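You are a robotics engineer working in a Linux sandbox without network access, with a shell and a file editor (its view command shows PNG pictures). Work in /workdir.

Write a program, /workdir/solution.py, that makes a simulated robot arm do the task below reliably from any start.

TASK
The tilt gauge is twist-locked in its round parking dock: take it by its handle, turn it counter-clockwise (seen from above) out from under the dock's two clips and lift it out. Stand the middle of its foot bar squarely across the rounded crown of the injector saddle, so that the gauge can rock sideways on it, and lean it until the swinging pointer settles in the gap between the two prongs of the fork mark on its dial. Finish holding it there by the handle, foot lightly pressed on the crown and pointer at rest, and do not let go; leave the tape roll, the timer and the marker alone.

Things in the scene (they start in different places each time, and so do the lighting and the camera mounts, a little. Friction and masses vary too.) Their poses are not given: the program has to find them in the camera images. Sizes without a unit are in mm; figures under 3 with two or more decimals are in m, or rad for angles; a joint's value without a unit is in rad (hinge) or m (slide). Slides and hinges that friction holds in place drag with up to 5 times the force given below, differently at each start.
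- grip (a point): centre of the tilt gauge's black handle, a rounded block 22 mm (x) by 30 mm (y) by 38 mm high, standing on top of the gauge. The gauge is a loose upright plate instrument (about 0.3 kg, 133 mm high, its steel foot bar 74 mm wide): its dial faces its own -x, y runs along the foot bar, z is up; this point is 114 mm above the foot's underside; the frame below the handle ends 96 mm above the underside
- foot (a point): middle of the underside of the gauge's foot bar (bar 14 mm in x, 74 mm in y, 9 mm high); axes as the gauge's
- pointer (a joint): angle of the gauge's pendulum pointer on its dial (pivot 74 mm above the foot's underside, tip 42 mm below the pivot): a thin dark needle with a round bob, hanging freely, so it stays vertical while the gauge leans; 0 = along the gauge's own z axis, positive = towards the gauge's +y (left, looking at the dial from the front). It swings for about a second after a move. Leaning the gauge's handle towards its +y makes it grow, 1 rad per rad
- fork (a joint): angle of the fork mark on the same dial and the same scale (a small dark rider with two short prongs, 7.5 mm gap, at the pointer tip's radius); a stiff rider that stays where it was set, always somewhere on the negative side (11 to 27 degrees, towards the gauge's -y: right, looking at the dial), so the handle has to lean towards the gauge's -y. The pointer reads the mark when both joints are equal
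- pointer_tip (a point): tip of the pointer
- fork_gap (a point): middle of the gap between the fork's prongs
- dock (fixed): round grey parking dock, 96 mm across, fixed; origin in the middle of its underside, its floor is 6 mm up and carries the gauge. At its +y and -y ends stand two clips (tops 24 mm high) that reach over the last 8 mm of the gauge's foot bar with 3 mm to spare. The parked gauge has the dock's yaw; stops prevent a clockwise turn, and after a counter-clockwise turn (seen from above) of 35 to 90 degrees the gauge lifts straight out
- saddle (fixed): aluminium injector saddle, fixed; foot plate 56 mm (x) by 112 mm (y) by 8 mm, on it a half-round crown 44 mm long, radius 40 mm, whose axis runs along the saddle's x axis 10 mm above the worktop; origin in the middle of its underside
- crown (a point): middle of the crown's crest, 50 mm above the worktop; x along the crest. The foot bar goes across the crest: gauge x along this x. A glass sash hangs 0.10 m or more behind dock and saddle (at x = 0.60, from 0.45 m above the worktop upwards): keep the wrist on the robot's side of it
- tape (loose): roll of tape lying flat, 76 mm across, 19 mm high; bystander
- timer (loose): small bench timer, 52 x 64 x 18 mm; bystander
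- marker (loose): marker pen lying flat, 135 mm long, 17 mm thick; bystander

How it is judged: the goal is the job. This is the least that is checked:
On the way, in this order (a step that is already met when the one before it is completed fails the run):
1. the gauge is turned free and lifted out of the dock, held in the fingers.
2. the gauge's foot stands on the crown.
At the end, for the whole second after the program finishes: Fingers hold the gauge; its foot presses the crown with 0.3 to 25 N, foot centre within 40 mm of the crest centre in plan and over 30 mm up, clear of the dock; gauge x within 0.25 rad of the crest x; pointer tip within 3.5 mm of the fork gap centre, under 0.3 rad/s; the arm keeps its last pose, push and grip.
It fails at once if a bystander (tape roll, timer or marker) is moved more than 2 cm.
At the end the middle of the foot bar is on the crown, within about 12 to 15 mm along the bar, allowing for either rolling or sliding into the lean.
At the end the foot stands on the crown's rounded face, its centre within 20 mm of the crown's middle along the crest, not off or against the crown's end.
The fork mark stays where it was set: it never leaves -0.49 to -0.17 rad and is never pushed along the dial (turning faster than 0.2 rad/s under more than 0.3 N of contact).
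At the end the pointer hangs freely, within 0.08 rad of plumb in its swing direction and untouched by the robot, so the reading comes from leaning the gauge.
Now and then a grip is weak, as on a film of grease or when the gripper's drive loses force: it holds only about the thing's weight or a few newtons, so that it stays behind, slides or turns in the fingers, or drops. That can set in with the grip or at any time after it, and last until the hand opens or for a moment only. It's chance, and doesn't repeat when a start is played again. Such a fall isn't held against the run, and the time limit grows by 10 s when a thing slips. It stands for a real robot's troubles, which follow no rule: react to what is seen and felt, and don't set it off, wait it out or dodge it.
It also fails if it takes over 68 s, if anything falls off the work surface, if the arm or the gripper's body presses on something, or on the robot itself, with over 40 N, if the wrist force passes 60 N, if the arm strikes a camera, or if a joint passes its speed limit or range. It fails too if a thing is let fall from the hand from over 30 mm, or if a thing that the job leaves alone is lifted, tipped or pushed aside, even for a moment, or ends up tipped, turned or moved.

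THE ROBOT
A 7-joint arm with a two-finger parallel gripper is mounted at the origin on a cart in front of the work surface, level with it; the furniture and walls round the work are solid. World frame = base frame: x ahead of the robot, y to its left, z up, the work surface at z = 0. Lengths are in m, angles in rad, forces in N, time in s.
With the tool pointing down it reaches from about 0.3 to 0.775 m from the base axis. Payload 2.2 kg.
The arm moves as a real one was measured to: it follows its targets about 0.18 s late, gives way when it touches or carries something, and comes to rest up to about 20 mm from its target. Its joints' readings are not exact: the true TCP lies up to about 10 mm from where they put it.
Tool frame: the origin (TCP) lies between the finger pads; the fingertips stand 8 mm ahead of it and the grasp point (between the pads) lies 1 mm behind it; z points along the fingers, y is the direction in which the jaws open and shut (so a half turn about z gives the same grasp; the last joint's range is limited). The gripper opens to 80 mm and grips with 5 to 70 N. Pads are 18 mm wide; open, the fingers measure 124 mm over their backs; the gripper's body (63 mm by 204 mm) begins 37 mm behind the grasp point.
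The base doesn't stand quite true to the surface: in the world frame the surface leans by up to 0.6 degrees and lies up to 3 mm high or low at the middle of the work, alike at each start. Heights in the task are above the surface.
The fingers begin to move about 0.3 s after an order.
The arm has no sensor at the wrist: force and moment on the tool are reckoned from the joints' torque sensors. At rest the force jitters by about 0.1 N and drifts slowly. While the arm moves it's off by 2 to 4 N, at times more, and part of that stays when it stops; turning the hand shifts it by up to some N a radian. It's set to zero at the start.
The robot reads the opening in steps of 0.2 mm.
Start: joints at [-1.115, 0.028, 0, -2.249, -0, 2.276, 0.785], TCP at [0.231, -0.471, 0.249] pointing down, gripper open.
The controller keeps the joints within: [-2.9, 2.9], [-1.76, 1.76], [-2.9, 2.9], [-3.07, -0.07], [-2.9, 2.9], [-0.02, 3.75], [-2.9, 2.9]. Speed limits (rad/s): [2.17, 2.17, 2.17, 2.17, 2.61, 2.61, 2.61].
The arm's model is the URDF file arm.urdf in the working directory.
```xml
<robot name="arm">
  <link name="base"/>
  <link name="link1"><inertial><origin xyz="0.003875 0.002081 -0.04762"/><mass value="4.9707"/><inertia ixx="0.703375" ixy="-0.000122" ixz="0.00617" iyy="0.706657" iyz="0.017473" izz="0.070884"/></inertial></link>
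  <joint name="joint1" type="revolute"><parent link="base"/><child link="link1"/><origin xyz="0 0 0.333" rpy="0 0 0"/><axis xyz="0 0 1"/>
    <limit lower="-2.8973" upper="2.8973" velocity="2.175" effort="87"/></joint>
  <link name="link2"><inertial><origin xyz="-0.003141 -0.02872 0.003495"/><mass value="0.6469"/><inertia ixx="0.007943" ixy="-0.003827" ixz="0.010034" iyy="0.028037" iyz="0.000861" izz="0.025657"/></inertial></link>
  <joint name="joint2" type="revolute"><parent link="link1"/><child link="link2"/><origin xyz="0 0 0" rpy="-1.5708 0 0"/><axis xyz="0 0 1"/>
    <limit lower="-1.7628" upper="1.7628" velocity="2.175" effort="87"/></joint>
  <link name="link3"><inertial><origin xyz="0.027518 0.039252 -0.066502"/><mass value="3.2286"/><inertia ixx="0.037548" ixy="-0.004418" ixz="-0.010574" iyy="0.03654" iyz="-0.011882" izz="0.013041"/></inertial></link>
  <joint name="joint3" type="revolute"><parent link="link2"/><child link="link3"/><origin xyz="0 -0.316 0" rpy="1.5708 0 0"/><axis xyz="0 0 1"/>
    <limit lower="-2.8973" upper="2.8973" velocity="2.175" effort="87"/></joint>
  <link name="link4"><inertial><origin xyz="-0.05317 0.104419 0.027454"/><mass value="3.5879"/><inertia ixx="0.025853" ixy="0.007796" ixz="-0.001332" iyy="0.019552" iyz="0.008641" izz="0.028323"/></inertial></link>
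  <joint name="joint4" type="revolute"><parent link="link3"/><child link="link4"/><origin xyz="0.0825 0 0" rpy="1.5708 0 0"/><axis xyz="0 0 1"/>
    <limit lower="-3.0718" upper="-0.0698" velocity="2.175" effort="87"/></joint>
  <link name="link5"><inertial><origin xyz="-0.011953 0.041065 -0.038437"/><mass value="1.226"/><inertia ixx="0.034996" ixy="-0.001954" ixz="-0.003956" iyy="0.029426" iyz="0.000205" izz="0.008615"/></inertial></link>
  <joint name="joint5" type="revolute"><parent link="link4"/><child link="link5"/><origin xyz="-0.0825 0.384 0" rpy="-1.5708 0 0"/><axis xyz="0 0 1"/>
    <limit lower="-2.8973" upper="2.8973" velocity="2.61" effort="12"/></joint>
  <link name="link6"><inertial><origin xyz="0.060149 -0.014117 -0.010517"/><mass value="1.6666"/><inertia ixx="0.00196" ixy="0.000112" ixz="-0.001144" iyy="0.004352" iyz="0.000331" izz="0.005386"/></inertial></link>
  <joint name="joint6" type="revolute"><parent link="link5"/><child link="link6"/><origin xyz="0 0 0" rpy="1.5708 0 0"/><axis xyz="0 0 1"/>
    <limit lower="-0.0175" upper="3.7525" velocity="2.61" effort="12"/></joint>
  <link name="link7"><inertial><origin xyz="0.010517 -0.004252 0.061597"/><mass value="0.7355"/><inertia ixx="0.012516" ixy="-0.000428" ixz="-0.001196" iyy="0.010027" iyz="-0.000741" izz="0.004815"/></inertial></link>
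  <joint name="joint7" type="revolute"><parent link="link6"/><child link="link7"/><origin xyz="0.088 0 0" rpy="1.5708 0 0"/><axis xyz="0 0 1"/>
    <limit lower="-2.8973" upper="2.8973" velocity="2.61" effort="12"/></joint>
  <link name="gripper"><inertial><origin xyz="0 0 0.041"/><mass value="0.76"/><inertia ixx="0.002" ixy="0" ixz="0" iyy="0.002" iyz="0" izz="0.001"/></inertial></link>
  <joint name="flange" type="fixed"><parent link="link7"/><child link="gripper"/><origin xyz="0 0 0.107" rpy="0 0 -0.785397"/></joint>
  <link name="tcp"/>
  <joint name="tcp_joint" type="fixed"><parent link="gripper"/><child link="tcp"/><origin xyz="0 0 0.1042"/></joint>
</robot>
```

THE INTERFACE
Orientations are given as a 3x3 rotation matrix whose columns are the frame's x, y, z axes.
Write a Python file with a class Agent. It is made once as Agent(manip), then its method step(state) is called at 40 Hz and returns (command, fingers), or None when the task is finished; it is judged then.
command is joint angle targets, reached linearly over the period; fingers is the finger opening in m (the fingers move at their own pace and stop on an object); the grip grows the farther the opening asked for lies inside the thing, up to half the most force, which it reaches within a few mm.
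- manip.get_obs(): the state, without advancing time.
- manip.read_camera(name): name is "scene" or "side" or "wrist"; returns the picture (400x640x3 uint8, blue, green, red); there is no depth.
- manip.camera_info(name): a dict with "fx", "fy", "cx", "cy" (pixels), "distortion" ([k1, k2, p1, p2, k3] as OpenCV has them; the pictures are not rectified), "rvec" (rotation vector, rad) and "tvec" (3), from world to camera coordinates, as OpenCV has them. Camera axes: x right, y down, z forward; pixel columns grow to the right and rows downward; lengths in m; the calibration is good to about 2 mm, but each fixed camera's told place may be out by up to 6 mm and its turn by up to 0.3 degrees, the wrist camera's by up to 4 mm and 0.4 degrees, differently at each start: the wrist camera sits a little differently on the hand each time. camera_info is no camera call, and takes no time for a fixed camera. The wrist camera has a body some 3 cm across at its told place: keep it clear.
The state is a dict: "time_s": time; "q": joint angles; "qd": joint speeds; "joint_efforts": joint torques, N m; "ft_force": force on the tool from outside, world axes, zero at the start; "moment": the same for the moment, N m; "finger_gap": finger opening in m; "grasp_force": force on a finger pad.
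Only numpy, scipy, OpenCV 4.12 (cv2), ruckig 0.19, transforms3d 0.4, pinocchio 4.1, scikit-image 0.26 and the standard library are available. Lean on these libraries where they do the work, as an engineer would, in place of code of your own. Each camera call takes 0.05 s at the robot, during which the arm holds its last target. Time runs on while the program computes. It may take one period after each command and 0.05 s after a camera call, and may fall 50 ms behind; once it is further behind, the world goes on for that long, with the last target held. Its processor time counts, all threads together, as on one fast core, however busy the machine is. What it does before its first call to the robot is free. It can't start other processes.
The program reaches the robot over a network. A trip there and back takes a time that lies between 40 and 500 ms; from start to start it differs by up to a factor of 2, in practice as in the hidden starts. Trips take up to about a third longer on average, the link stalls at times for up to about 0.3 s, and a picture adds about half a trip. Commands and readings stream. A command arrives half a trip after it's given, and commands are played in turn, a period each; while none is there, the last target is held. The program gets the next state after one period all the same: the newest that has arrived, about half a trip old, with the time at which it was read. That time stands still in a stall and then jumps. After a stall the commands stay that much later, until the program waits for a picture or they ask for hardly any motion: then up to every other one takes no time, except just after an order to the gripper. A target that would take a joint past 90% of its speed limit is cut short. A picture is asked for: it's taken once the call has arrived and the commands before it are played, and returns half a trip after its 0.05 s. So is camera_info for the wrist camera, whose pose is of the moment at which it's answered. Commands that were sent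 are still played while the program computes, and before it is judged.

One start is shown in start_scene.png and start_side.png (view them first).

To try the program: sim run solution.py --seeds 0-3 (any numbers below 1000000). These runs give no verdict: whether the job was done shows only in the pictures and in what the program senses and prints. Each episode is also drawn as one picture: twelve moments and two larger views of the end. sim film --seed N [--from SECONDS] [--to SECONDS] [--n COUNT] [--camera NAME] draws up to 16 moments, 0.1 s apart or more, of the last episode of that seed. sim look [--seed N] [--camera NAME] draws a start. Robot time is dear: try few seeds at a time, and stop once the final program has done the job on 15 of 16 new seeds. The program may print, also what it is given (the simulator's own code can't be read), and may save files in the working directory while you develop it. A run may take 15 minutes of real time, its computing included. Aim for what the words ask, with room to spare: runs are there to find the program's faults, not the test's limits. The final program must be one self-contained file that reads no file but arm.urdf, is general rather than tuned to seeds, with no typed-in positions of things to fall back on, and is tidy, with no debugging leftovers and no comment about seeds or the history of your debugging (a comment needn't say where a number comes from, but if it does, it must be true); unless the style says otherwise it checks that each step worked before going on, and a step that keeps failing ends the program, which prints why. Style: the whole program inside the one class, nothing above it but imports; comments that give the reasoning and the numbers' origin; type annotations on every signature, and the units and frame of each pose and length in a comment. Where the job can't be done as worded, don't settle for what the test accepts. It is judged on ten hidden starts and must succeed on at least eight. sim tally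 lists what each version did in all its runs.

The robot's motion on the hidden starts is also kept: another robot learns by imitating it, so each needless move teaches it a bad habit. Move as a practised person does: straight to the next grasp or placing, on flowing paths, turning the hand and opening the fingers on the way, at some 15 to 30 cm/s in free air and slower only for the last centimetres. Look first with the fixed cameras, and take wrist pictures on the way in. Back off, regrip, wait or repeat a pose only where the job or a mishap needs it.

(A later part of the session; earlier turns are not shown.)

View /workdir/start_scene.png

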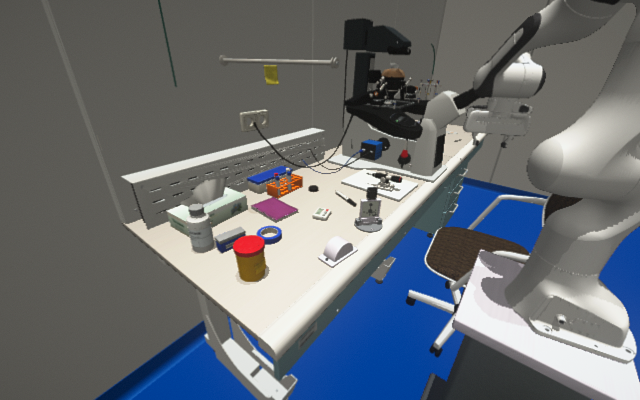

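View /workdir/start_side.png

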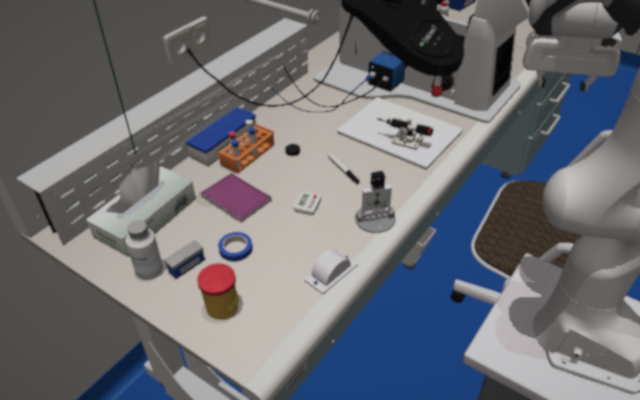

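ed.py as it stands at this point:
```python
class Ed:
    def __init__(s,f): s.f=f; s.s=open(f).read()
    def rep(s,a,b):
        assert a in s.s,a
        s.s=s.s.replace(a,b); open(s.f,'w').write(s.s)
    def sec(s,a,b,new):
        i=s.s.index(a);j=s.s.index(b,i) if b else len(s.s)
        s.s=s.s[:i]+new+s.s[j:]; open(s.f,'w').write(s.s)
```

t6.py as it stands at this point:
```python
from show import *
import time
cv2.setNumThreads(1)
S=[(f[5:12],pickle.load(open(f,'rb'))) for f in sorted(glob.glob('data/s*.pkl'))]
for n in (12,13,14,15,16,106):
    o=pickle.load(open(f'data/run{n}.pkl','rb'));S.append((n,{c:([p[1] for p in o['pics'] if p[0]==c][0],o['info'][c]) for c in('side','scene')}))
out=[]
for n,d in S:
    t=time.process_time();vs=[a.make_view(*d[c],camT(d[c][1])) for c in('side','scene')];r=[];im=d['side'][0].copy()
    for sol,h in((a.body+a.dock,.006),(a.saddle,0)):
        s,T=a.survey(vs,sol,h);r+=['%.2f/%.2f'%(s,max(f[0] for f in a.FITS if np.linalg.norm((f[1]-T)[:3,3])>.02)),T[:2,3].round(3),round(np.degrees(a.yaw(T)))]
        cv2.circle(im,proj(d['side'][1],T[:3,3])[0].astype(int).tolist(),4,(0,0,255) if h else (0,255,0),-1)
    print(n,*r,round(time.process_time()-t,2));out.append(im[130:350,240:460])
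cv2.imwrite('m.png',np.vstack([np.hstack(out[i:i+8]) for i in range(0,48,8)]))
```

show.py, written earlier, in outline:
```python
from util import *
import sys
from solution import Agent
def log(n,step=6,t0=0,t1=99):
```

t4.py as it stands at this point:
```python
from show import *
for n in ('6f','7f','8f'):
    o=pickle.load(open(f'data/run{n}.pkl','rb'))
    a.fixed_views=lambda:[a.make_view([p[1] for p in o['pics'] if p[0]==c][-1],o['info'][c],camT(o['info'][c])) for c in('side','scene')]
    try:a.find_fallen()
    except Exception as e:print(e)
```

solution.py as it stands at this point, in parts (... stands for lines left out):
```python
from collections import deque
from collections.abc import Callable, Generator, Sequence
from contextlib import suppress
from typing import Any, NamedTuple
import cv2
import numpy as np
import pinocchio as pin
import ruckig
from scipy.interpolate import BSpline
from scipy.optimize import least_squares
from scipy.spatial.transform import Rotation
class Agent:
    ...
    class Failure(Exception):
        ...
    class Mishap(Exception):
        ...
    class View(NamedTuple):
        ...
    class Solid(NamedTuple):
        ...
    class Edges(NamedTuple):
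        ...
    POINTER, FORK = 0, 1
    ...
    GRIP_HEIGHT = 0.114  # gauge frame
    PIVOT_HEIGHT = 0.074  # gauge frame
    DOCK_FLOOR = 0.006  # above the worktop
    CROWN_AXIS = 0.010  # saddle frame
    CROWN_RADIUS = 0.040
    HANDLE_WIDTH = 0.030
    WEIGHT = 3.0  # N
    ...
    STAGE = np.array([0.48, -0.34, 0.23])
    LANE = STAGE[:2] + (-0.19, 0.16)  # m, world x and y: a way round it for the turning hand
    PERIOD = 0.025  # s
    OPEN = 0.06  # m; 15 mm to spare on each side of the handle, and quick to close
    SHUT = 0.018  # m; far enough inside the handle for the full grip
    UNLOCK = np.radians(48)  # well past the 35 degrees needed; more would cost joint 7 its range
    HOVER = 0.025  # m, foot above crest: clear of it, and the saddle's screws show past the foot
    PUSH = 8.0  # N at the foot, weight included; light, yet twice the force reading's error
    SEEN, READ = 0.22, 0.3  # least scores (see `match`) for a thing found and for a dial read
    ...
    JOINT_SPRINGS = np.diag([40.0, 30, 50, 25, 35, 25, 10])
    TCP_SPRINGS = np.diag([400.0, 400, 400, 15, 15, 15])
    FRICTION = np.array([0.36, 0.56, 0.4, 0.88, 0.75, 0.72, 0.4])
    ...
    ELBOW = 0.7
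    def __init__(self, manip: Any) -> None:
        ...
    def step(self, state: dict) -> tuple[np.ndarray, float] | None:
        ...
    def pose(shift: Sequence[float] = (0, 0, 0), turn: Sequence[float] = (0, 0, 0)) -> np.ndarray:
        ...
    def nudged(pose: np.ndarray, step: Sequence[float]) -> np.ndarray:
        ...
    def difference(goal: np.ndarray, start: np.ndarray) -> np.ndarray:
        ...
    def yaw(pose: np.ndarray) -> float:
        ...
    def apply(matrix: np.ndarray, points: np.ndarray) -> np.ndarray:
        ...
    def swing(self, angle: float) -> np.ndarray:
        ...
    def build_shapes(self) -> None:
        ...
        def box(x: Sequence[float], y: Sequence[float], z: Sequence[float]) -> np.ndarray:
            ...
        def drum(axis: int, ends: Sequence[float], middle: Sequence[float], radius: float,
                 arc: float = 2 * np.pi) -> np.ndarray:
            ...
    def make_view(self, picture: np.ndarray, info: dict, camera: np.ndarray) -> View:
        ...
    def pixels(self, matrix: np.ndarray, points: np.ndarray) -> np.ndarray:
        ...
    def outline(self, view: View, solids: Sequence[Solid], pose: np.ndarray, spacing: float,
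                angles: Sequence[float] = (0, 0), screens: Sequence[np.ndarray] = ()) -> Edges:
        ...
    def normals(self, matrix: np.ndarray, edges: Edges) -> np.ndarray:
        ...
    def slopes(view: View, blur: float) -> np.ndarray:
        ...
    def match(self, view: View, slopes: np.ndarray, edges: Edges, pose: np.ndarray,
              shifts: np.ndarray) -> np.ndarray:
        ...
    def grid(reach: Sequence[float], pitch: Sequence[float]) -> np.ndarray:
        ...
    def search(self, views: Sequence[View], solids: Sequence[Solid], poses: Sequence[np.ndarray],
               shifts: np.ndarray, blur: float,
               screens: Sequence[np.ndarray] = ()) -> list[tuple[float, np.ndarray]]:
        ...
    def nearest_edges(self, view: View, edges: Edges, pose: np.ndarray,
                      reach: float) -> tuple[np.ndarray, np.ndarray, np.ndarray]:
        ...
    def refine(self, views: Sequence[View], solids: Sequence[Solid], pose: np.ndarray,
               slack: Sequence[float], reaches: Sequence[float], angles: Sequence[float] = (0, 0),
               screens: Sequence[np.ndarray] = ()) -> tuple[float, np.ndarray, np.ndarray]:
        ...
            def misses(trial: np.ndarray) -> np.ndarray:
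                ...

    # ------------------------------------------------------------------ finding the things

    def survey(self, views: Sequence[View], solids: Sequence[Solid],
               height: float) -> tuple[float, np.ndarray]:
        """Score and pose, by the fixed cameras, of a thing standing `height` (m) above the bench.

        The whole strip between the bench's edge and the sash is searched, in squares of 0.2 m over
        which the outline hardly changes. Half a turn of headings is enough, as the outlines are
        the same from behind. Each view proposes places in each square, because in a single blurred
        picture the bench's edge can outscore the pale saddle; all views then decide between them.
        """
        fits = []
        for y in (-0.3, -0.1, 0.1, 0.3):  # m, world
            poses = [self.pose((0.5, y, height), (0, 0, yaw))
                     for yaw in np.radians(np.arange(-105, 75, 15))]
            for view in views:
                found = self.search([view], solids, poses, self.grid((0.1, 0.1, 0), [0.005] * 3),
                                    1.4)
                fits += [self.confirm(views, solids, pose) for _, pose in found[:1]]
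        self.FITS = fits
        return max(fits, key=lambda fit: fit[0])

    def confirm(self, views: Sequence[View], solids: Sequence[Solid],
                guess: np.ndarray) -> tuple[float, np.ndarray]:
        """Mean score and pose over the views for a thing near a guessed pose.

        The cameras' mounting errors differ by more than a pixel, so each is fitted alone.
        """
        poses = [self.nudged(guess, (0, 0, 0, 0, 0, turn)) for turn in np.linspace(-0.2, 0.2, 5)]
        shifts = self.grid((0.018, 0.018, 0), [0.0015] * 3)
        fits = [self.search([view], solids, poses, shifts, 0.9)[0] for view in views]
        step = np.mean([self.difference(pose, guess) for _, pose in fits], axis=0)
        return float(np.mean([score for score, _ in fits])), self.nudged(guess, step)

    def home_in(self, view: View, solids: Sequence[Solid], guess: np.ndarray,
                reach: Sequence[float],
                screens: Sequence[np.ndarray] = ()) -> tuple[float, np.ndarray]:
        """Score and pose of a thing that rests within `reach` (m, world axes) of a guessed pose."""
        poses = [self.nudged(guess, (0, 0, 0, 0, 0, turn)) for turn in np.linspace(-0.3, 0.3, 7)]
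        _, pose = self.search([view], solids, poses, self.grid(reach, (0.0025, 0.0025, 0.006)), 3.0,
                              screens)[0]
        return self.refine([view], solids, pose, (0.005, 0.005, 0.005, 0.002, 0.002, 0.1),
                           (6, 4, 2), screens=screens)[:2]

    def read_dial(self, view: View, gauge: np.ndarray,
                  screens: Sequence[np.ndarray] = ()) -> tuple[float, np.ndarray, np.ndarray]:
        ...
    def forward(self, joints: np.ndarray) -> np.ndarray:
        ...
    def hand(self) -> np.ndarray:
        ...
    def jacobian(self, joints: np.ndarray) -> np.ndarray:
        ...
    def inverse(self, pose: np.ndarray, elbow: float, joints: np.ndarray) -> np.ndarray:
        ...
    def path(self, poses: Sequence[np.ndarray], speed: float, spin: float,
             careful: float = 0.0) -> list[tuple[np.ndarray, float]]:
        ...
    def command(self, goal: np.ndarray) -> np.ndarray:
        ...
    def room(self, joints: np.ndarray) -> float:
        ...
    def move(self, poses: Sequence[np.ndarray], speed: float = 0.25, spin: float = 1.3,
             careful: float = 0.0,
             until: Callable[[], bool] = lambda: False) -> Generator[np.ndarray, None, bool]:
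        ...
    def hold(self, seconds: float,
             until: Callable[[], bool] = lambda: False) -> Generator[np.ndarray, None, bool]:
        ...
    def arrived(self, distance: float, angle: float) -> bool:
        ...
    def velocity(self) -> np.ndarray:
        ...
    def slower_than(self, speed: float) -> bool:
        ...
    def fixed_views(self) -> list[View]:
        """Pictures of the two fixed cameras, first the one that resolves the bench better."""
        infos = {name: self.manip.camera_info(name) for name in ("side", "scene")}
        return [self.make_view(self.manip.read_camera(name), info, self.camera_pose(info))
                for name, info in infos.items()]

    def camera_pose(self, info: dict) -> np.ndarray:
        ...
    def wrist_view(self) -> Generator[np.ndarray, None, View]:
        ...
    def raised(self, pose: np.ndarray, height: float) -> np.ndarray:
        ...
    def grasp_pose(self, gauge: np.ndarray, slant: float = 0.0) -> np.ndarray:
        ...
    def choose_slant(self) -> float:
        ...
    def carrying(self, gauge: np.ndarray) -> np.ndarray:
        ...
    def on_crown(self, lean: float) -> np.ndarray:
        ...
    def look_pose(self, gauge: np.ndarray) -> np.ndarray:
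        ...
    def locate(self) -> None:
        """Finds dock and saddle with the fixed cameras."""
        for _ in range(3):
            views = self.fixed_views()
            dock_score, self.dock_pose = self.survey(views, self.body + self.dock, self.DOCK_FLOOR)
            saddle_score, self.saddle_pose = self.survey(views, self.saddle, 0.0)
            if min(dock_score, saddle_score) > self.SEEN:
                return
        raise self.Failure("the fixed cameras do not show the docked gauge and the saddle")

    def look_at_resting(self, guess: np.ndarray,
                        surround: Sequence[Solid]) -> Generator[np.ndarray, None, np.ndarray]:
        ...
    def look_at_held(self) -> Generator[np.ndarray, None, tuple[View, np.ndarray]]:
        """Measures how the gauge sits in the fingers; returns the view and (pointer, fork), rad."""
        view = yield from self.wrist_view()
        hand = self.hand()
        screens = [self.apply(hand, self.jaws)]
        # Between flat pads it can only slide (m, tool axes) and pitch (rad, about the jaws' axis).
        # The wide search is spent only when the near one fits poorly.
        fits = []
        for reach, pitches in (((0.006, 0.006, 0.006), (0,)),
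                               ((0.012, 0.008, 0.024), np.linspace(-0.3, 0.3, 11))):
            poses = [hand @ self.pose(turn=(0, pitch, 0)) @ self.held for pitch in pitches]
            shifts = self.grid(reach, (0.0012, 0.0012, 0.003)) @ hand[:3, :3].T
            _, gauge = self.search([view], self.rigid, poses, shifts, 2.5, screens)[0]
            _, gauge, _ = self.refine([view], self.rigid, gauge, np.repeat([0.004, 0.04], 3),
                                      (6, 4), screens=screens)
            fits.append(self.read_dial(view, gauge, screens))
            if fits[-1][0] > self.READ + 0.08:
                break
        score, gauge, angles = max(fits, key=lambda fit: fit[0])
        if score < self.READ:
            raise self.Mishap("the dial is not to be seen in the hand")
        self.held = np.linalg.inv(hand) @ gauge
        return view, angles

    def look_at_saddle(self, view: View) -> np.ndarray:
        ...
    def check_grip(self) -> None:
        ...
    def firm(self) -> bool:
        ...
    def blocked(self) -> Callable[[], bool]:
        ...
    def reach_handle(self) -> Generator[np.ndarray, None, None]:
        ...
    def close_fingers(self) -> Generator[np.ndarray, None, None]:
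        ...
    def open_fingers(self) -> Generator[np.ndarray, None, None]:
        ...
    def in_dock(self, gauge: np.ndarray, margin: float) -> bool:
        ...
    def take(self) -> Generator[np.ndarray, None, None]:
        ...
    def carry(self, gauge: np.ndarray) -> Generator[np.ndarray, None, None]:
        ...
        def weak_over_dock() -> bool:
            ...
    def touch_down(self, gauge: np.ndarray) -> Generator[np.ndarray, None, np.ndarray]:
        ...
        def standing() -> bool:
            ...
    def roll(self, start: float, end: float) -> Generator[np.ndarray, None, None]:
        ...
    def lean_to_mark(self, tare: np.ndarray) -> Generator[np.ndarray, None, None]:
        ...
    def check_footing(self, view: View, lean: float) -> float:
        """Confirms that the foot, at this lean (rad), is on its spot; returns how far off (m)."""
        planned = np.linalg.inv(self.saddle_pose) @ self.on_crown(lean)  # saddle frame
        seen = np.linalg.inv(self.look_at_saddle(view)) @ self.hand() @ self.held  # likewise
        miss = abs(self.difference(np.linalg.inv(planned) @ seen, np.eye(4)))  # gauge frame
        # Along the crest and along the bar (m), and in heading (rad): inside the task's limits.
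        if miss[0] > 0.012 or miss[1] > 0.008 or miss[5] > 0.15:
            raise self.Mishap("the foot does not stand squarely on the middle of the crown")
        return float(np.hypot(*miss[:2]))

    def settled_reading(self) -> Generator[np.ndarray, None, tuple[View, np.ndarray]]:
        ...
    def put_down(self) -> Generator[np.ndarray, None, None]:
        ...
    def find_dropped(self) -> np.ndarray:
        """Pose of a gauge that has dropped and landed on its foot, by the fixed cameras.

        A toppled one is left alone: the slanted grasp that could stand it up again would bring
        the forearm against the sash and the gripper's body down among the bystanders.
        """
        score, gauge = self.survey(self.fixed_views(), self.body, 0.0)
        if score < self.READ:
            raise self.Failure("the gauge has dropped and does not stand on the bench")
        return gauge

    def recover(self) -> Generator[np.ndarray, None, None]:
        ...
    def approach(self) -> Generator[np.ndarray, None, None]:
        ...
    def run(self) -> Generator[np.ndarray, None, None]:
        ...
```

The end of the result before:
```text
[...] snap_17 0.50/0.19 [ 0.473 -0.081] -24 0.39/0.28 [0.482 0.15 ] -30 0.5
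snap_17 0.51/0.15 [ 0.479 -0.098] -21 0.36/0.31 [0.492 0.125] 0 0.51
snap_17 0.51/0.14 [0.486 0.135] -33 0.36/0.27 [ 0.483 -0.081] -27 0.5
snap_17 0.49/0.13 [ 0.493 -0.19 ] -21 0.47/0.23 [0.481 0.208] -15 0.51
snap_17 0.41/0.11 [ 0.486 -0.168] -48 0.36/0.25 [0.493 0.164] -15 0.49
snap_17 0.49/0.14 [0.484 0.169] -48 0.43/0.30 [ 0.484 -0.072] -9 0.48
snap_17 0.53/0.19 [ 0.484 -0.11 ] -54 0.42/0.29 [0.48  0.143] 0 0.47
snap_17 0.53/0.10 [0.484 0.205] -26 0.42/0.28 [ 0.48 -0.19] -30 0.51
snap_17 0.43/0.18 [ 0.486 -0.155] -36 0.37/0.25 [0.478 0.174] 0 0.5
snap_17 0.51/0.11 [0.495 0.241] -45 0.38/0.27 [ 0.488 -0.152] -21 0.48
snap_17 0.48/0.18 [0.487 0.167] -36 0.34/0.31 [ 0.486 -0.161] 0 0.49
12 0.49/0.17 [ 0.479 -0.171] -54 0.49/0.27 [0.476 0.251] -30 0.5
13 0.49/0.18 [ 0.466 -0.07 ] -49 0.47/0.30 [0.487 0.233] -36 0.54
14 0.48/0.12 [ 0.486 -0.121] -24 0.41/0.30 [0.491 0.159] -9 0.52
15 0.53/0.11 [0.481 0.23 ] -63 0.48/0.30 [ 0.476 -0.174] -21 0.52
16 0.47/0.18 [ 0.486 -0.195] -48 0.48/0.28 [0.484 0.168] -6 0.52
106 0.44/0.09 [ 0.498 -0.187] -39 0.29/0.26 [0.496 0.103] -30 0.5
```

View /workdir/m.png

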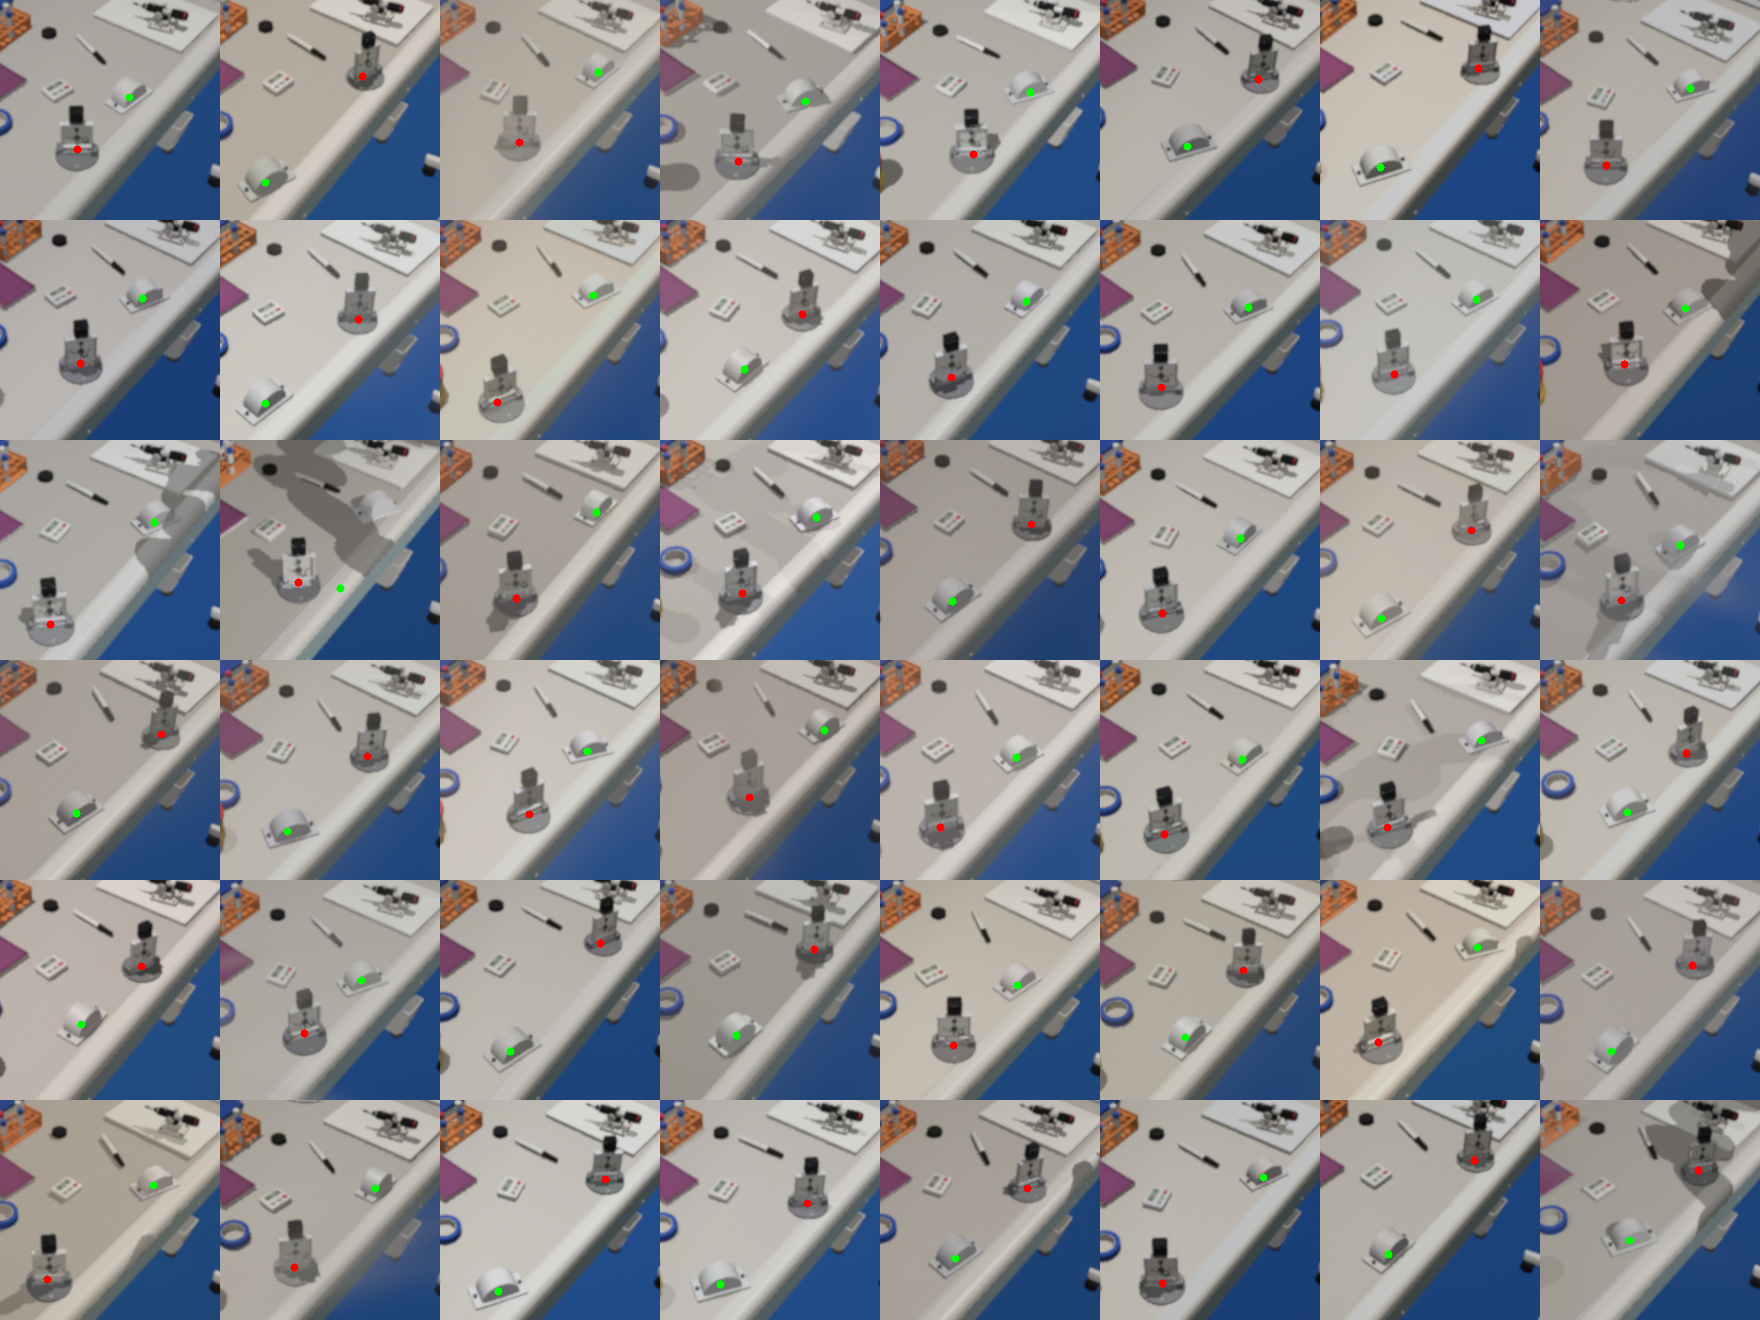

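```bash
cd /workdir; python - <<'E'
from ed import Ed
s=Ed('solution.py')
s.sec("        The whole strip between","        self.FITS",'''        The search covers the bench's flat top, from its rounded edge (about x = 0.45 m in the
        pictures) to a little past the task's limit of 0.10 m before the sash. It goes in lengths
        of 0.2 m, over which the outline hardly changes. Half a turn of headings is enough, as the
        shapes are the same from behind. Each view proposes places, because the pale saddle can be
        lost in a single blurred picture; all views then decide between them.
        """
        fits = []
        shifts = self.grid((0.036, 0.1, 0), [0.004] * 3)
        for y in (-0.3, -0.1, 0.1, 0.3):  # m, world
            poses = [self.pose((0.494, y, height), (0, 0, yaw))
                     for yaw in np.radians(np.arange(-105, 75, 12))]
            for view in views:
                _, guess = self.search([view], solids, poses, shifts, 1.2)[0]
                fits.append(self.confirm(views, solids, guess))
''')
s.rep("self.grid((0.018, 0.018, 0), [0.0015] * 3)","self.grid((0.015, 0.015, 0), [0.0015] * 3)")
E
OMP_NUM_THREADS=1 python t6.py
```

```text
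s0.pkl 0.53/0.10 [0.48  0.141] -54 0.42/0.27 [ 0.481 -0.07 ] -12 0.46
s1.pkl 0.50/0.13 [ 0.476 -0.14 ] -18 0.41/0.26 [0.482 0.25 ] -21 0.44
s10.pkl 0.44/0.06 [0.492 0.136] -58 0.38/0.24 [ 0.48  -0.174] -3 0.44
s11.pkl 0.49/0.11 [0.477 0.176] -51 0.41/0.28 [ 0.474 -0.073] -33 0.45
s2.pkl 0.48/0.09 [0.477 0.153] -48 0.38/0.24 [ 0.482 -0.087] -33 0.45
s3.pkl 0.51/0.16 [ 0.473 -0.142] -33 0.51/0.26 [0.476 0.134] -27 0.45
s4.pkl 0.54/0.13 [ 0.474 -0.149] -48 0.49/0.26 [0.492 0.226] -33 0.45
s5.pkl 0.51/0.10 [0.491 0.18 ] -51 0.44/0.31 [ 0.484 -0.148] -27 0.44
s6.pkl 0.50/0.11 [0.488 0.151] -39 0.39/0.29 [ 0.497 -0.11 ] -21 0.44
s7.pkl 0.54/0.12 [ 0.474 -0.075] -51 0.47/0.30 [0.482 0.245] -6 0.45
s8.pkl 0.51/0.13 [0.481 0.25 ] -30 0.39/0.30 [ 0.494 -0.154] -21 0.44
s9.pkl 0.52/0.14 [ 0.484 -0.064] -27 0.44/0.29 [0.486 0.151] -3 0.44
snap_17 0.54/0.11 [0.48  0.171] -30 0.40/0.30 [ 0.476 -0.136] -6 0.45
snap_17 0.50/0.11 [0.486 0.207] -48 0.41/0.29 [ 0.484 -0.121] -21 0.44
snap_17 0.52/0.08 [0.496 0.186] -34 0.44/0.31 [ 0.488 -0.126] -15 0.44
snap_17 0.50/0.10 [0.492 0.147] -48 0.34/0.27 [ 0.482 -0.085] -15 0.44
snap_17 0.45/0.09 [0.48  0.229] -48 0.30/0.23 [ 0.464 -0.166] -24 0.44
snap_17 0.48/0.10 [0.496 0.134] -45 0.27/0.25 [ 0.483 -0.184] -30 0.44
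snap_17 0.49/0.10 [0.488 0.157] -30 0.39/0.25 [ 0.486 -0.193] -6 0.44
snap_17 0.48/0.10 [0.478 0.174] -33 0.30/0.27 [ 0.487 -0.129] -21 0.44
snap_17 0.49/0.14 [ 0.476 -0.105] -48 0.40/0.29 [0.479 0.19 ] -9 0.44
snap_17 0.53/0.15 [0.498 0.202] -33 0.44/0.29 [ 0.496 -0.095] -3 0.44
snap_17 0.44/0.11 [ 0.469 -0.121] -33 0.43/0.24 [0.488 0.21 ] -18 0.44
snap_17 0.46/0.15 [0.479 0.158] -33 0.31/0.31 [ 0.484 -0.333] -3 0.44
snap_17 0.40/0.13 [ 0.467 -0.178] -24 0.44/0.24 [0.48  0.146] -12 0.44
snap_17 0.49/0.15 [ 0.474 -0.09 ] -48 0.46/0.29 [0.481 0.208] -33 0.44
snap_17 0.56/0.14 [0.475 0.166] -27 0.47/0.32 [ 0.484 -0.082] -33 0.43
snap_17 0.48/0.08 [0.498 0.107] -24 0.38/0.31 [ 0.486 -0.185] -15 0.44
snap_17 0.52/0.12 [0.492 0.206] -27 0.36/0.30 [ 0.484 -0.074] -18 0.44
snap_17 0.55/0.08 [0.489 0.217] -33 0.44/0.30 [ 0.476 -0.071] -9 0.44
snap_17 0.52/0.16 [0.491 0.194] -33 0.45/0.29 [ 0.47  -0.166] -30 0.44
snap_17 0.51/0.13 [ 0.472 -0.081] -21 0.41/0.28 [0.483 0.15 ] -27 0.44
snap_17 0.52/0.12 [ 0.48 -0.1 ] -27 0.35/0.30 [0.492 0.125] -3 0.44
snap_17 0.51/0.14 [0.487 0.136] -33 0.40/0.27 [ 0.482 -0.082] -27 0.44
snap_17 0.49/0.13 [ 0.492 -0.193] -27 0.49/0.25 [0.481 0.209] -15 0.45
snap_17 0.40/0.11 [ 0.487 -0.17 ] -45 0.37/0.27 [0.492 0.162] -15 0.43
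snap_17 0.49/0.12 [0.484 0.169] -48 0.43/0.28 [ 0.484 -0.071] -9 0.43
snap_17 0.53/0.13 [ 0.485 -0.11 ] -54 0.44/0.29 [0.478 0.143] -3 0.43
snap_17 0.52/0.10 [0.484 0.206] -27 0.42/0.30 [ 0.479 -0.189] -33 0.43
snap_17 0.44/0.10 [ 0.486 -0.157] -33 0.37/0.26 [0.478 0.174] -3 0.43
snap_17 0.51/0.11 [0.495 0.241] -45 0.39/0.26 [ 0.488 -0.152] -21 0.44
snap_17 0.48/0.12 [0.488 0.167] -39 0.34/0.32 [ 0.485 -0.159] -3 0.44
12 0.50/0.12 [ 0.479 -0.17 ] -60 0.45/0.28 [0.476 0.252] -27 0.45
13 0.49/0.11 [ 0.467 -0.07 ] -46 0.46/0.28 [0.488 0.234] -33 0.44
14 0.48/0.12 [ 0.486 -0.122] -24 0.42/0.31 [0.491 0.16 ] -9 0.44
15 0.54/0.10 [0.481 0.229] -54 0.49/0.30 [ 0.476 -0.175] -21 0.43
16 0.47/0.13 [ 0.486 -0.194] -42 0.46/0.28 [0.485 0.167] -3 0.44
106 0.44/0.07 [ 0.498 -0.189] -42 0.31/0.23 [0.496 0.102] -27 0.44
```

```bash
cd /workdir; python - <<'E'
from ed import Ed
s=Ed('solution.py')
s.sec("        The cameras' mounting errors differ by more than a pixel, so each is fitted alone.\n        \"\"\"","    def home_in",'''        The cameras' mounting errors differ by more than a pixel, so each is fitted alone. Long
        straight edges (bench, mat) fit parts of an outline wherever it is slid along them, so
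        what the outline still scores 20 and 30 mm to either side is taken off.
        """
        poses = [self.nudged(guess, (0, 0, 0, 0, 0, turn)) for turn in np.linspace(-0.2, 0.2, 5)]
        shifts = self.grid((0.015, 0.015, 0), [0.0015] * 3)
        scores, steps = [], []
        for view in views:
            score, pose = self.search([view], solids, poses, shifts, 0.9)[0]
            beside = self.match(view, self.slopes(view, 0.9), self.outline(view, solids, pose, 1.8),
                                pose, np.outer((-0.03, -0.02, 0.02, 0.03), pose[:3, 1]))
            scores.append(score - beside.mean())
            steps.append(self.difference(pose, guess))
        return float(np.mean(scores)), self.nudged(guess, np.mean(steps, axis=0))

''')
E
OMP_NUM_THREADS=1 python t6.py; cat > t4.py <<'E'
from show import *
for n in ('6f','7f','8f'):
    o=pickle.load(open(f'data/run{n}.pkl','rb'))
    s,T=a.survey([a.make_view([p[1] for p in o['pics'] if p[0]==c][-1],o['info'][c],camT(o['info'][c])) for c in('side','scene')],a.body,0);print(n,s,T[:3,3])
E
python t4.py
```

```text
s0.pkl 0.61/0.17 [0.48  0.141] -54 0.32/0.17 [ 0.481 -0.07 ] -12 0.5
s1.pkl 0.55/0.24 [ 0.476 -0.14 ] -18 0.33/0.14 [0.482 0.25 ] -21 0.48
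s10.pkl 0.52/0.13 [0.492 0.136] -58 0.23/0.12 [ 0.48  -0.174] -3 0.6
s11.pkl 0.57/0.14 [0.477 0.176] -51 0.35/0.12 [ 0.476 -0.074] -30 0.47
s2.pkl 0.55/0.15 [0.477 0.153] -48 0.29/0.15 [ 0.482 -0.087] -33 0.6
s3.pkl 0.62/0.20 [ 0.473 -0.142] -33 0.39/0.16 [0.476 0.134] -27 0.48
s4.pkl 0.62/0.19 [ 0.474 -0.149] -48 0.35/0.19 [0.492 0.227] -33 0.49
s5.pkl 0.58/0.20 [0.491 0.18 ] -51 0.33/0.17 [ 0.484 -0.148] -27 0.49
s6.pkl 0.58/0.17 [0.488 0.151] -39 0.29/0.14 [ 0.497 -0.11 ] -21 0.49
s7.pkl 0.60/0.18 [ 0.474 -0.075] -51 0.33/0.15 [0.482 0.245] -9 0.49
s8.pkl 0.59/0.22 [0.481 0.25 ] -30 0.28/0.16 [ 0.494 -0.154] -21 0.47
s9.pkl 0.56/0.17 [ 0.483 -0.063] -24 0.33/0.17 [0.486 0.151] -3 0.49
snap_17 0.60/0.22 [0.48  0.171] -30 0.26/0.15 [ 0.476 -0.136] -6 0.48
snap_17 0.59/0.17 [0.486 0.206] -60 0.30/0.16 [ 0.483 -0.124] -21 0.49
snap_17 0.59/0.18 [0.496 0.186] -34 0.32/0.17 [ 0.488 -0.127] -15 0.49
snap_17 0.58/0.15 [0.493 0.148] -45 0.26/0.17 [ 0.482 -0.085] -15 0.49
snap_17 0.54/0.17 [0.48  0.229] -48 0.28/0.14 [ 0.464 -0.166] -24 0.48
snap_17 0.54/0.16 [0.496 0.134] -45 0.22/0.12 [ 0.483 -0.184] -30 0.47
snap_17 0.54/0.17 [0.488 0.157] -30 0.24/0.15 [ 0.486 -0.193] -6 0.47
snap_17 0.57/0.19 [0.478 0.174] -33 0.24/0.15 [ 0.487 -0.133] -24 0.47
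snap_17 0.57/0.17 [ 0.476 -0.105] -48 0.31/0.18 [0.479 0.19 ] -9 0.47
snap_17 0.59/0.19 [0.498 0.202] -33 0.31/0.16 [ 0.496 -0.095] -3 0.46
snap_17 0.54/0.16 [ 0.469 -0.121] -33 0.31/0.09 [0.488 0.21 ] -18 0.47
snap_17 0.55/0.13 [0.479 0.158] -33 0.26/0.14 [ 0.475 -0.068] -15 0.47
snap_17 0.45/0.16 [ 0.467 -0.178] -24 0.31/0.18 [0.48  0.147] -12 0.46
snap_17 0.59/0.24 [ 0.474 -0.09 ] -48 0.34/0.15 [0.481 0.208] -33 0.46
snap_17 0.63/0.29 [0.475 0.166] -27 0.34/0.15 [ 0.484 -0.082] -33 0.45
snap_17 0.54/0.19 [0.499 0.108] -30 0.28/0.17 [ 0.486 -0.185] -15 0.47
snap_17 0.59/0.17 [0.492 0.207] -32 0.28/0.15 [ 0.484 -0.074] -18 0.46
snap_17 0.62/0.18 [0.489 0.217] -33 0.30/0.14 [ 0.476 -0.071] -9 0.46
snap_17 0.59/0.18 [0.492 0.194] -32 0.35/0.17 [ 0.47  -0.166] -30 0.47
snap_17 0.56/0.20 [ 0.472 -0.081] -21 0.30/0.18 [0.483 0.15 ] -27 0.46
snap_17 0.61/0.19 [ 0.48  -0.098] -27 0.28/0.17 [0.492 0.125] -3 0.47
snap_17 0.59/0.15 [0.487 0.136] -33 0.29/0.18 [ 0.482 -0.082] -27 0.47
snap_17 0.57/0.15 [ 0.492 -0.193] -27 0.36/0.16 [0.481 0.209] -15 0.47
snap_17 0.49/0.17 [ 0.487 -0.17 ] -45 0.30/0.15 [0.492 0.162] -15 0.48
snap_17 0.57/0.14 [0.484 0.169] -48 0.30/0.12 [ 0.484 -0.072] -9 0.49
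snap_17 0.58/0.24 [ 0.485 -0.11 ] -54 0.31/0.17 [0.478 0.143] -3 0.46
snap_17 0.59/0.17 [0.484 0.206] -27 0.30/0.16 [ 0.479 -0.188] -33 0.46
snap_17 0.53/0.17 [ 0.486 -0.156] -39 0.29/0.14 [0.478 0.174] -3 0.47
snap_17 0.61/0.18 [0.495 0.241] -45 0.27/0.15 [ 0.488 -0.152] -21 0.46
snap_17 0.54/0.20 [0.488 0.167] -39 0.24/0.17 [ 0.485 -0.159] -3 0.46
12 0.59/0.16 [ 0.479 -0.17 ] -60 0.33/0.21 [0.475 0.251] -33 0.47
13 0.59/0.18 [ 0.467 -0.07 ] -46 0.33/0.16 [0.488 0.234] -33 0.47
14 0.52/0.18 [ 0.486 -0.122] -24 0.29/0.16 [0.491 0.159] -9 0.47
15 0.63/0.18 [0.481 0.229] -54 0.33/0.16 [ 0.476 -0.175] -21 0.47
16 0.53/0.17 [ 0.486 -0.194] -42 0.32/0.17 [0.486 0.168] -3 0.48
106 0.52/0.08 [ 0.498 -0.189] -42 0.23/0.19 [0.496 0.102] -27 0.5
6f 0.3258535861968994 [ 0.5292 -0.0097  0.    ]
7f 0.5532850027084351 [0.4702 0.1473 0.    ]
8f 0.16591085493564606 [0.5315 0.2162 0.    ]
```

```bash
cd /workdir; python - <<'E'
from ed import Ed
s=Ed('solution.py')
s.rep("        self.FITS = fits\n","")
s.rep("            if min(dock_score, saddle_score) > self.SEEN:","            # The dark gauge in its dock scores about 0.55, the pale saddle about 0.3.\n            if dock_score > 0.35 and saddle_score > 0.18:")
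s.rep('''        if score < self.READ:
            raise self.Failure("the gauge has dropped''','''        if score < 0.4:  # standing it scores about 0.55, toppled about 0.3
            raise self.Failure("the gauge has dropped''')
s.rep("np.linspace(-0.3, 0.3, 7)","np.linspace(-0.4, 0.4, 9)")
s.rep("Pictures of the two fixed cameras, first the one that resolves the bench better.","Pictures of the two fixed cameras.")
s.rep('''        seen = np.linalg.inv(self.look_at_saddle(view)) @ self.hand() @ self.held  # likewise
''','''        try:
            seen = np.linalg.inv(self.look_at_saddle(view)) @ self.hand() @ self.held  # likewise
        except self.Mishap as mishap:  # placing it anew would only give the same picture
            raise self.Failure(f"the pointer is in the fork, but {mishap}") from mishap
''')
E
awk 'length>100{print NR}' solution.py; grep -n "DBG\|FITS\|seed" solution.py; sim run solution.py --seeds 300-307
```

```text
seed 300: ran (16.51 s, 0.92 s of it while the program computed)
  peaks (forces smoothed over 0.04 s; joint_speed as a share of its limit): {'wrist_N': 7.64, 'joint_speed': 0.63}
  printed:
    Done: pointer -0.211 rad, fork -0.217 rad, foot 9.0 N and 3 mm off its spot, grip 35 N
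seed 301: ran (17.67 s, 0.96 s of it while the program computed)
  peaks (forces smoothed over 0.04 s; joint_speed as a share of its limit): {'wrist_N': 7.94, 'joint_speed': 0.61}
  printed:
    Done: pointer -0.282 rad, fork -0.282 rad, foot 7.0 N and 7 mm off its spot, grip 35 N
seed 302: ran (17.37 s, 0.97 s of it while the program computed)
  peaks (forces smoothed over 0.04 s; joint_speed as a share of its limit): {'wrist_N': 5.89, 'joint_speed': 0.64}
  printed:
    Done: pointer -0.416 rad, fork -0.425 rad, foot 7.3 N and 4 mm off its spot, grip 35 N
seed 303: ran (15.97 s, 0.94 s of it while the program computed)
  peaks (forces smoothed over 0.04 s; joint_speed as a share of its limit): {'wrist_N': 6.59, 'joint_speed': 0.69}
  printed:
    Done: pointer -0.309 rad, fork -0.313 rad, foot 8.6 N and 4 mm off its spot, grip 35 N
seed 304: ran (18.73 s, 0.92 s of it while the program computed)
  peaks (forces smoothed over 0.04 s; joint_speed as a share of its limit): {'wrist_N': 5.13, 'joint_speed': 0.73}
  printed:
    Done: pointer -0.433 rad, fork -0.441 rad, foot 6.8 N and 3 mm off its spot, grip 35 N
seed 305: ran (16.35 s, 0.87 s of it while the program computed)
  peaks (forces smoothed over 0.04 s; joint_speed as a share of its limit): {'wrist_N': 6.54, 'joint_speed': 0.61}
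  printed:
    Done: pointer -0.452 rad, fork -0.457 rad, foot 5.8 N and 4 mm off its spot, grip 35 N
seed 306: ran (17.08 s, 0.93 s of it while the program computed)
  peaks (forces smoothed over 0.04 s; joint_speed as a share of its limit): {'wrist_N': 9.18, 'joint_speed': 0.61}
  printed:
    Done: pointer -0.414 rad, fork -0.431 rad, foot 10.4 N and 7 mm off its spot, grip 35 N
seed 307: ran (18.97 s, 0.91 s of it while the program computed)
  peaks (forces smoothed over 0.04 s; joint_speed as a share of its limit): {'wrist_N': 5.75, 'joint_speed': 0.69}
  printed:
    Done: pointer -0.452 rad, fork -0.435 rad, foot 7.7 N and 2 mm off its spot, grip 35 N
seed 300 drawn, picture: /workdir/pics/film_83_300.png
seed 301 drawn, picture: /workdir/pics/film_83_301.png
seed 302 drawn, picture: /workdir/pics/film_83_302.png
seed 303 drawn, picture: /workdir/pics/film_83_303.png
seed 304 drawn, picture: /workdir/pics/film_83_304.png
seed 305 drawn, picture: /workdir/pics/film_83_305.png
seed 306 drawn, picture: /workdir/pics/film_83_306.png
seed 307 drawn, picture: /workdir/pics/film_83_307.png
8 run
```

```bash
cd /workdir; sim run solution.py --seeds 308-315 | grep -v drawn; python -c "
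import cv2,glob,numpy as np
o=[]
for s in range(300,316):
    im=cv2.imread(glob.glob(f'pics/film_*_{s}.png')[0])[675:];im=cv2.resize(np.hstack([im[:,60:460],im[:,750:1200]]),None,fx=.56,fy=.56,interpolation=cv2.INTER_AREA);cv2.putText(im,str(s),(4,18),0,.6,(0,255,0),2);o.append(im)
cv2.imwrite('m.png',np.vstack([np.hstack(o[i:i+4]) for i in range(0,16,4)]))"; sim tally | tail -30
```

View /workdir/m.png

```text
seed 308: ran (17.27 s, 1.02 s of it while the program computed)
  peaks (forces smoothed over 0.04 s; joint_speed as a share of its limit): {'wrist_N': 5.89, 'joint_speed': 0.67}
  printed:
    Done: pointer -0.337 rad, fork -0.340 rad, foot 4.3 N and 5 mm off its spot, grip 35 N
seed 309: ran (16.47 s, 1.02 s of it while the program computed)
  peaks (forces smoothed over 0.04 s; joint_speed as a share of its limit): {'wrist_N': 4.83, 'joint_speed': 0.66}
  printed:
    Done: pointer -0.295 rad, fork -0.296 rad, foot 8.8 N and 6 mm off its spot, grip 35 N
seed 310: ran (20.19 s, 0.99 s of it while the program computed)
  peaks (forces smoothed over 0.04 s; joint_speed as a share of its limit): {'wrist_N': 4.05, 'joint_speed': 0.71}
  printed:
    Done: pointer -0.378 rad, fork -0.379 rad, foot 4.9 N and 3 mm off its spot, grip 35 N
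seed 311: ran (17.13 s, 1.02 s of it while the program computed)
  peaks (forces smoothed over 0.04 s; joint_speed as a share of its limit): {'wrist_N': 5.32, 'joint_speed': 0.68}
  printed:
    Done: pointer -0.431 rad, fork -0.427 rad, foot 6.8 N and 4 mm off its spot, grip 35 N
seed 312: ran (18.73 s, 1.03 s of it while the program computed)
  peaks (forces smoothed over 0.04 s; joint_speed as a share of its limit): {'wrist_N': 6.64, 'joint_speed': 0.71}
  printed:
    Done: pointer -0.370 rad, fork -0.375 rad, foot 10.6 N and 5 mm off its spot, grip 35 N
seed 313: ran (16.68 s, 1.07 s of it while the program computed)
  peaks (forces smoothed over 0.04 s; joint_speed as a share of its limit): {'wrist_N': 4.48, 'joint_speed': 0.69}
  printed:
    Done: pointer -0.211 rad, fork -0.205 rad, foot 6.7 N and 2 mm off its spot, grip 35 N
seed 314: ran (16.68 s, 0.95 s of it while the program computed)
  peaks (forces smoothed over 0.04 s; joint_speed as a share of its limit): {'wrist_N': 5.93, 'joint_speed': 0.64}
  printed:
    Done: pointer -0.243 rad, fork -0.245 rad, foot 8.4 N and 2 mm off its spot, grip 35 N
seed 315: ran (17.48 s, 0.97 s of it while the program computed)
  peaks (forces smoothed over 0.04 s; joint_speed as a share of its limit): {'wrist_N': 5.2, 'joint_speed': 0.73}
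  printed:
    Done: pointer -0.394 rad, fork -0.395 rad, foot 7.8 N and 3 mm off its spot, grip 35 N
8 run
versions 1-1: 2 runs
version 2, snap.py: 40 runs, on seeds 2-11,200-229; peak wrist force 0 N, highest fall 0 mm, largest shift of a thing to be left alone 0 mm
version 3, explore.py: 1 runs, on seeds 0; peak wrist force 1 N, highest fall 0 mm, largest shift of a thing to be left alone 0 mm
version 4, dev.py: 2 runs, on seeds 0-1; peak wrist force 12 N, highest fall 0 mm, largest shift of a thing to be left alone 0 mm
version 5, dev.py: 4 runs, on seeds 1-4; peak wrist force 6 N, highest fall 0 mm, largest shift of a thing to be left alone 0 mm
version 6, dev.py: 4 runs, on seeds 5-8; peak wrist force 8 N, highest fall 696 mm, largest shift of a thing to be left alone 0 mm
version 7, dev.py: 3 runs, on seeds 7,9-10; peak wrist force 6 N, highest fall 69 mm, largest shift of a thing to be left alone 0 mm
version 8, dev.py: 6 runs, on seeds 11-16; peak wrist force 13 N, highest fall 0 mm, largest shift of a thing to be left alone 0 mm
version 9, dev.py: 3 runs, on seeds 8,10,16; peak wrist force 5 N, highest fall 0 mm, largest shift of a thing to be left alone 0 mm
version 10, dev.py: 1 runs, on seeds 10; peak wrist force 6 N, highest fall 0 mm, largest shift of a thing to be left alone 0 mm
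version 11, solution.py: 8 runs, on seeds 100-107; peak wrist force 7 N, highest fall 0 mm, largest shift of a thing to be left alone 0 mm
version 12, dev.py: 1 runs, on seeds 106; peak wrist force 4 N, highest fall 0 mm, largest shift of a thing to be left alone 0 mm
version 13, solution.py as it stands: 16 runs, on seeds 300-315; peak wrist force 9 N, highest fall 0 mm, largest shift of a thing to be left alone 0 mm
```

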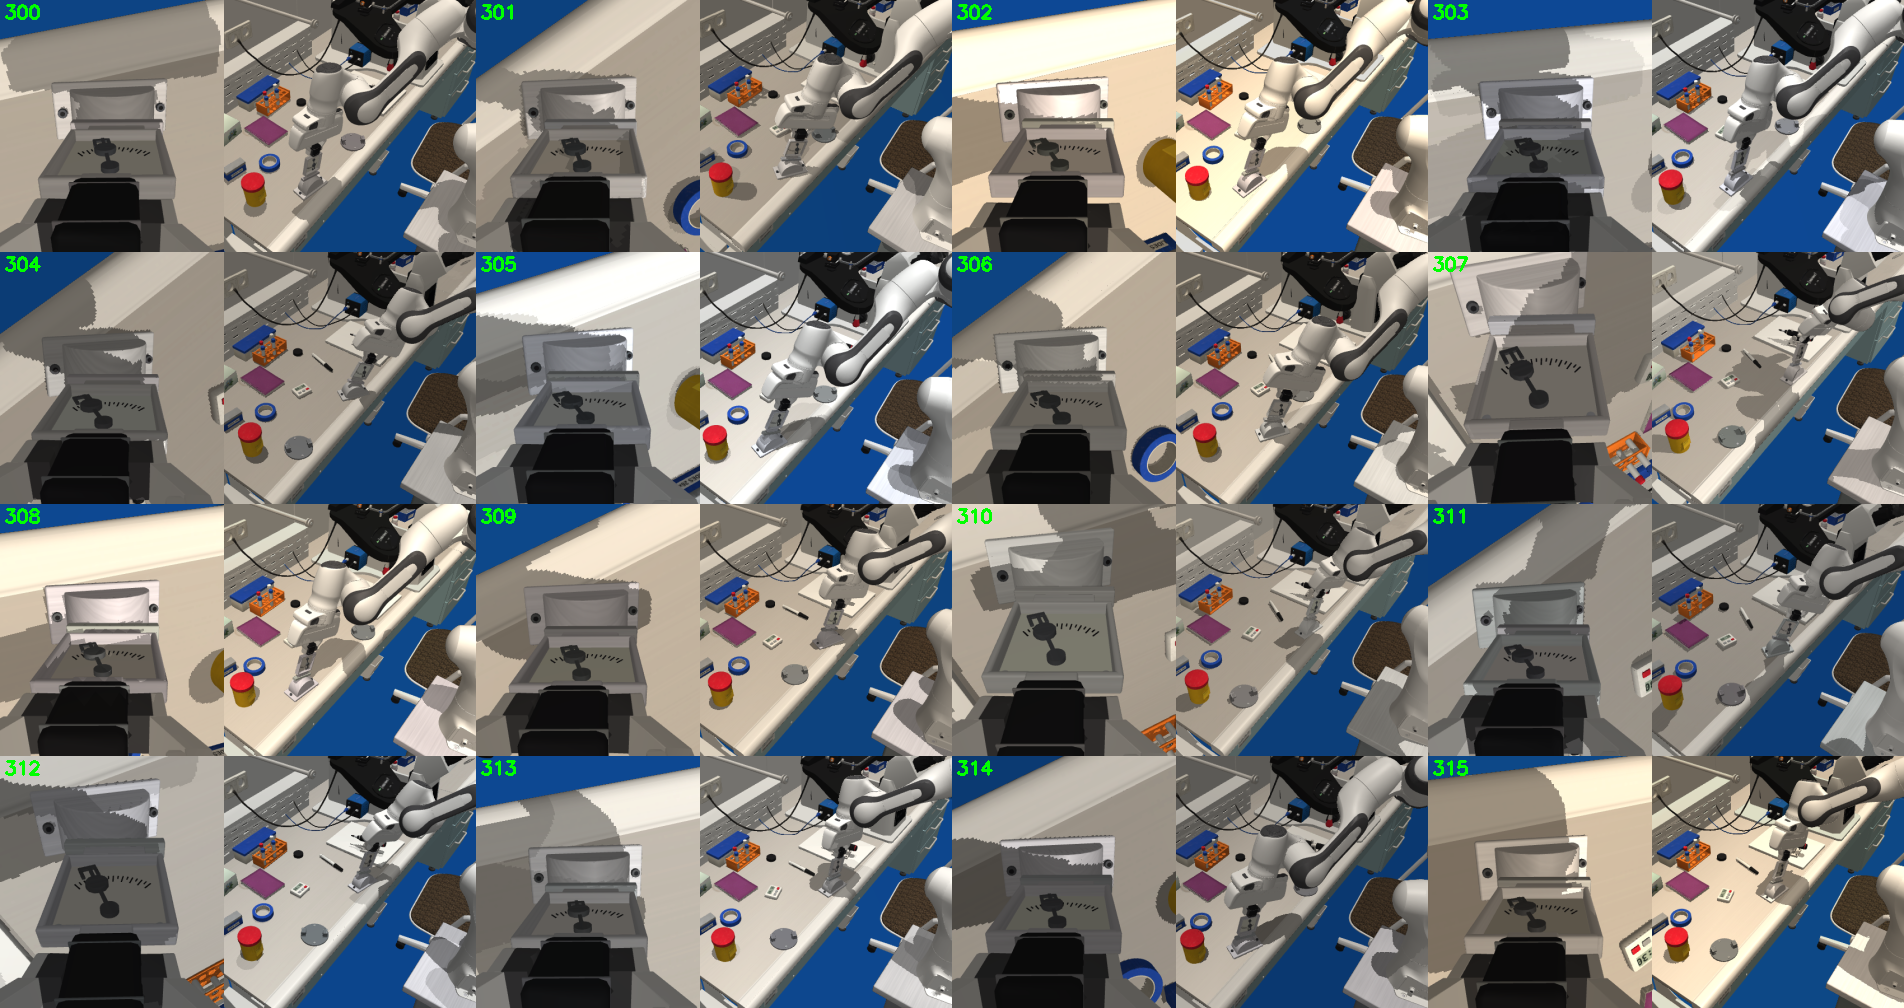

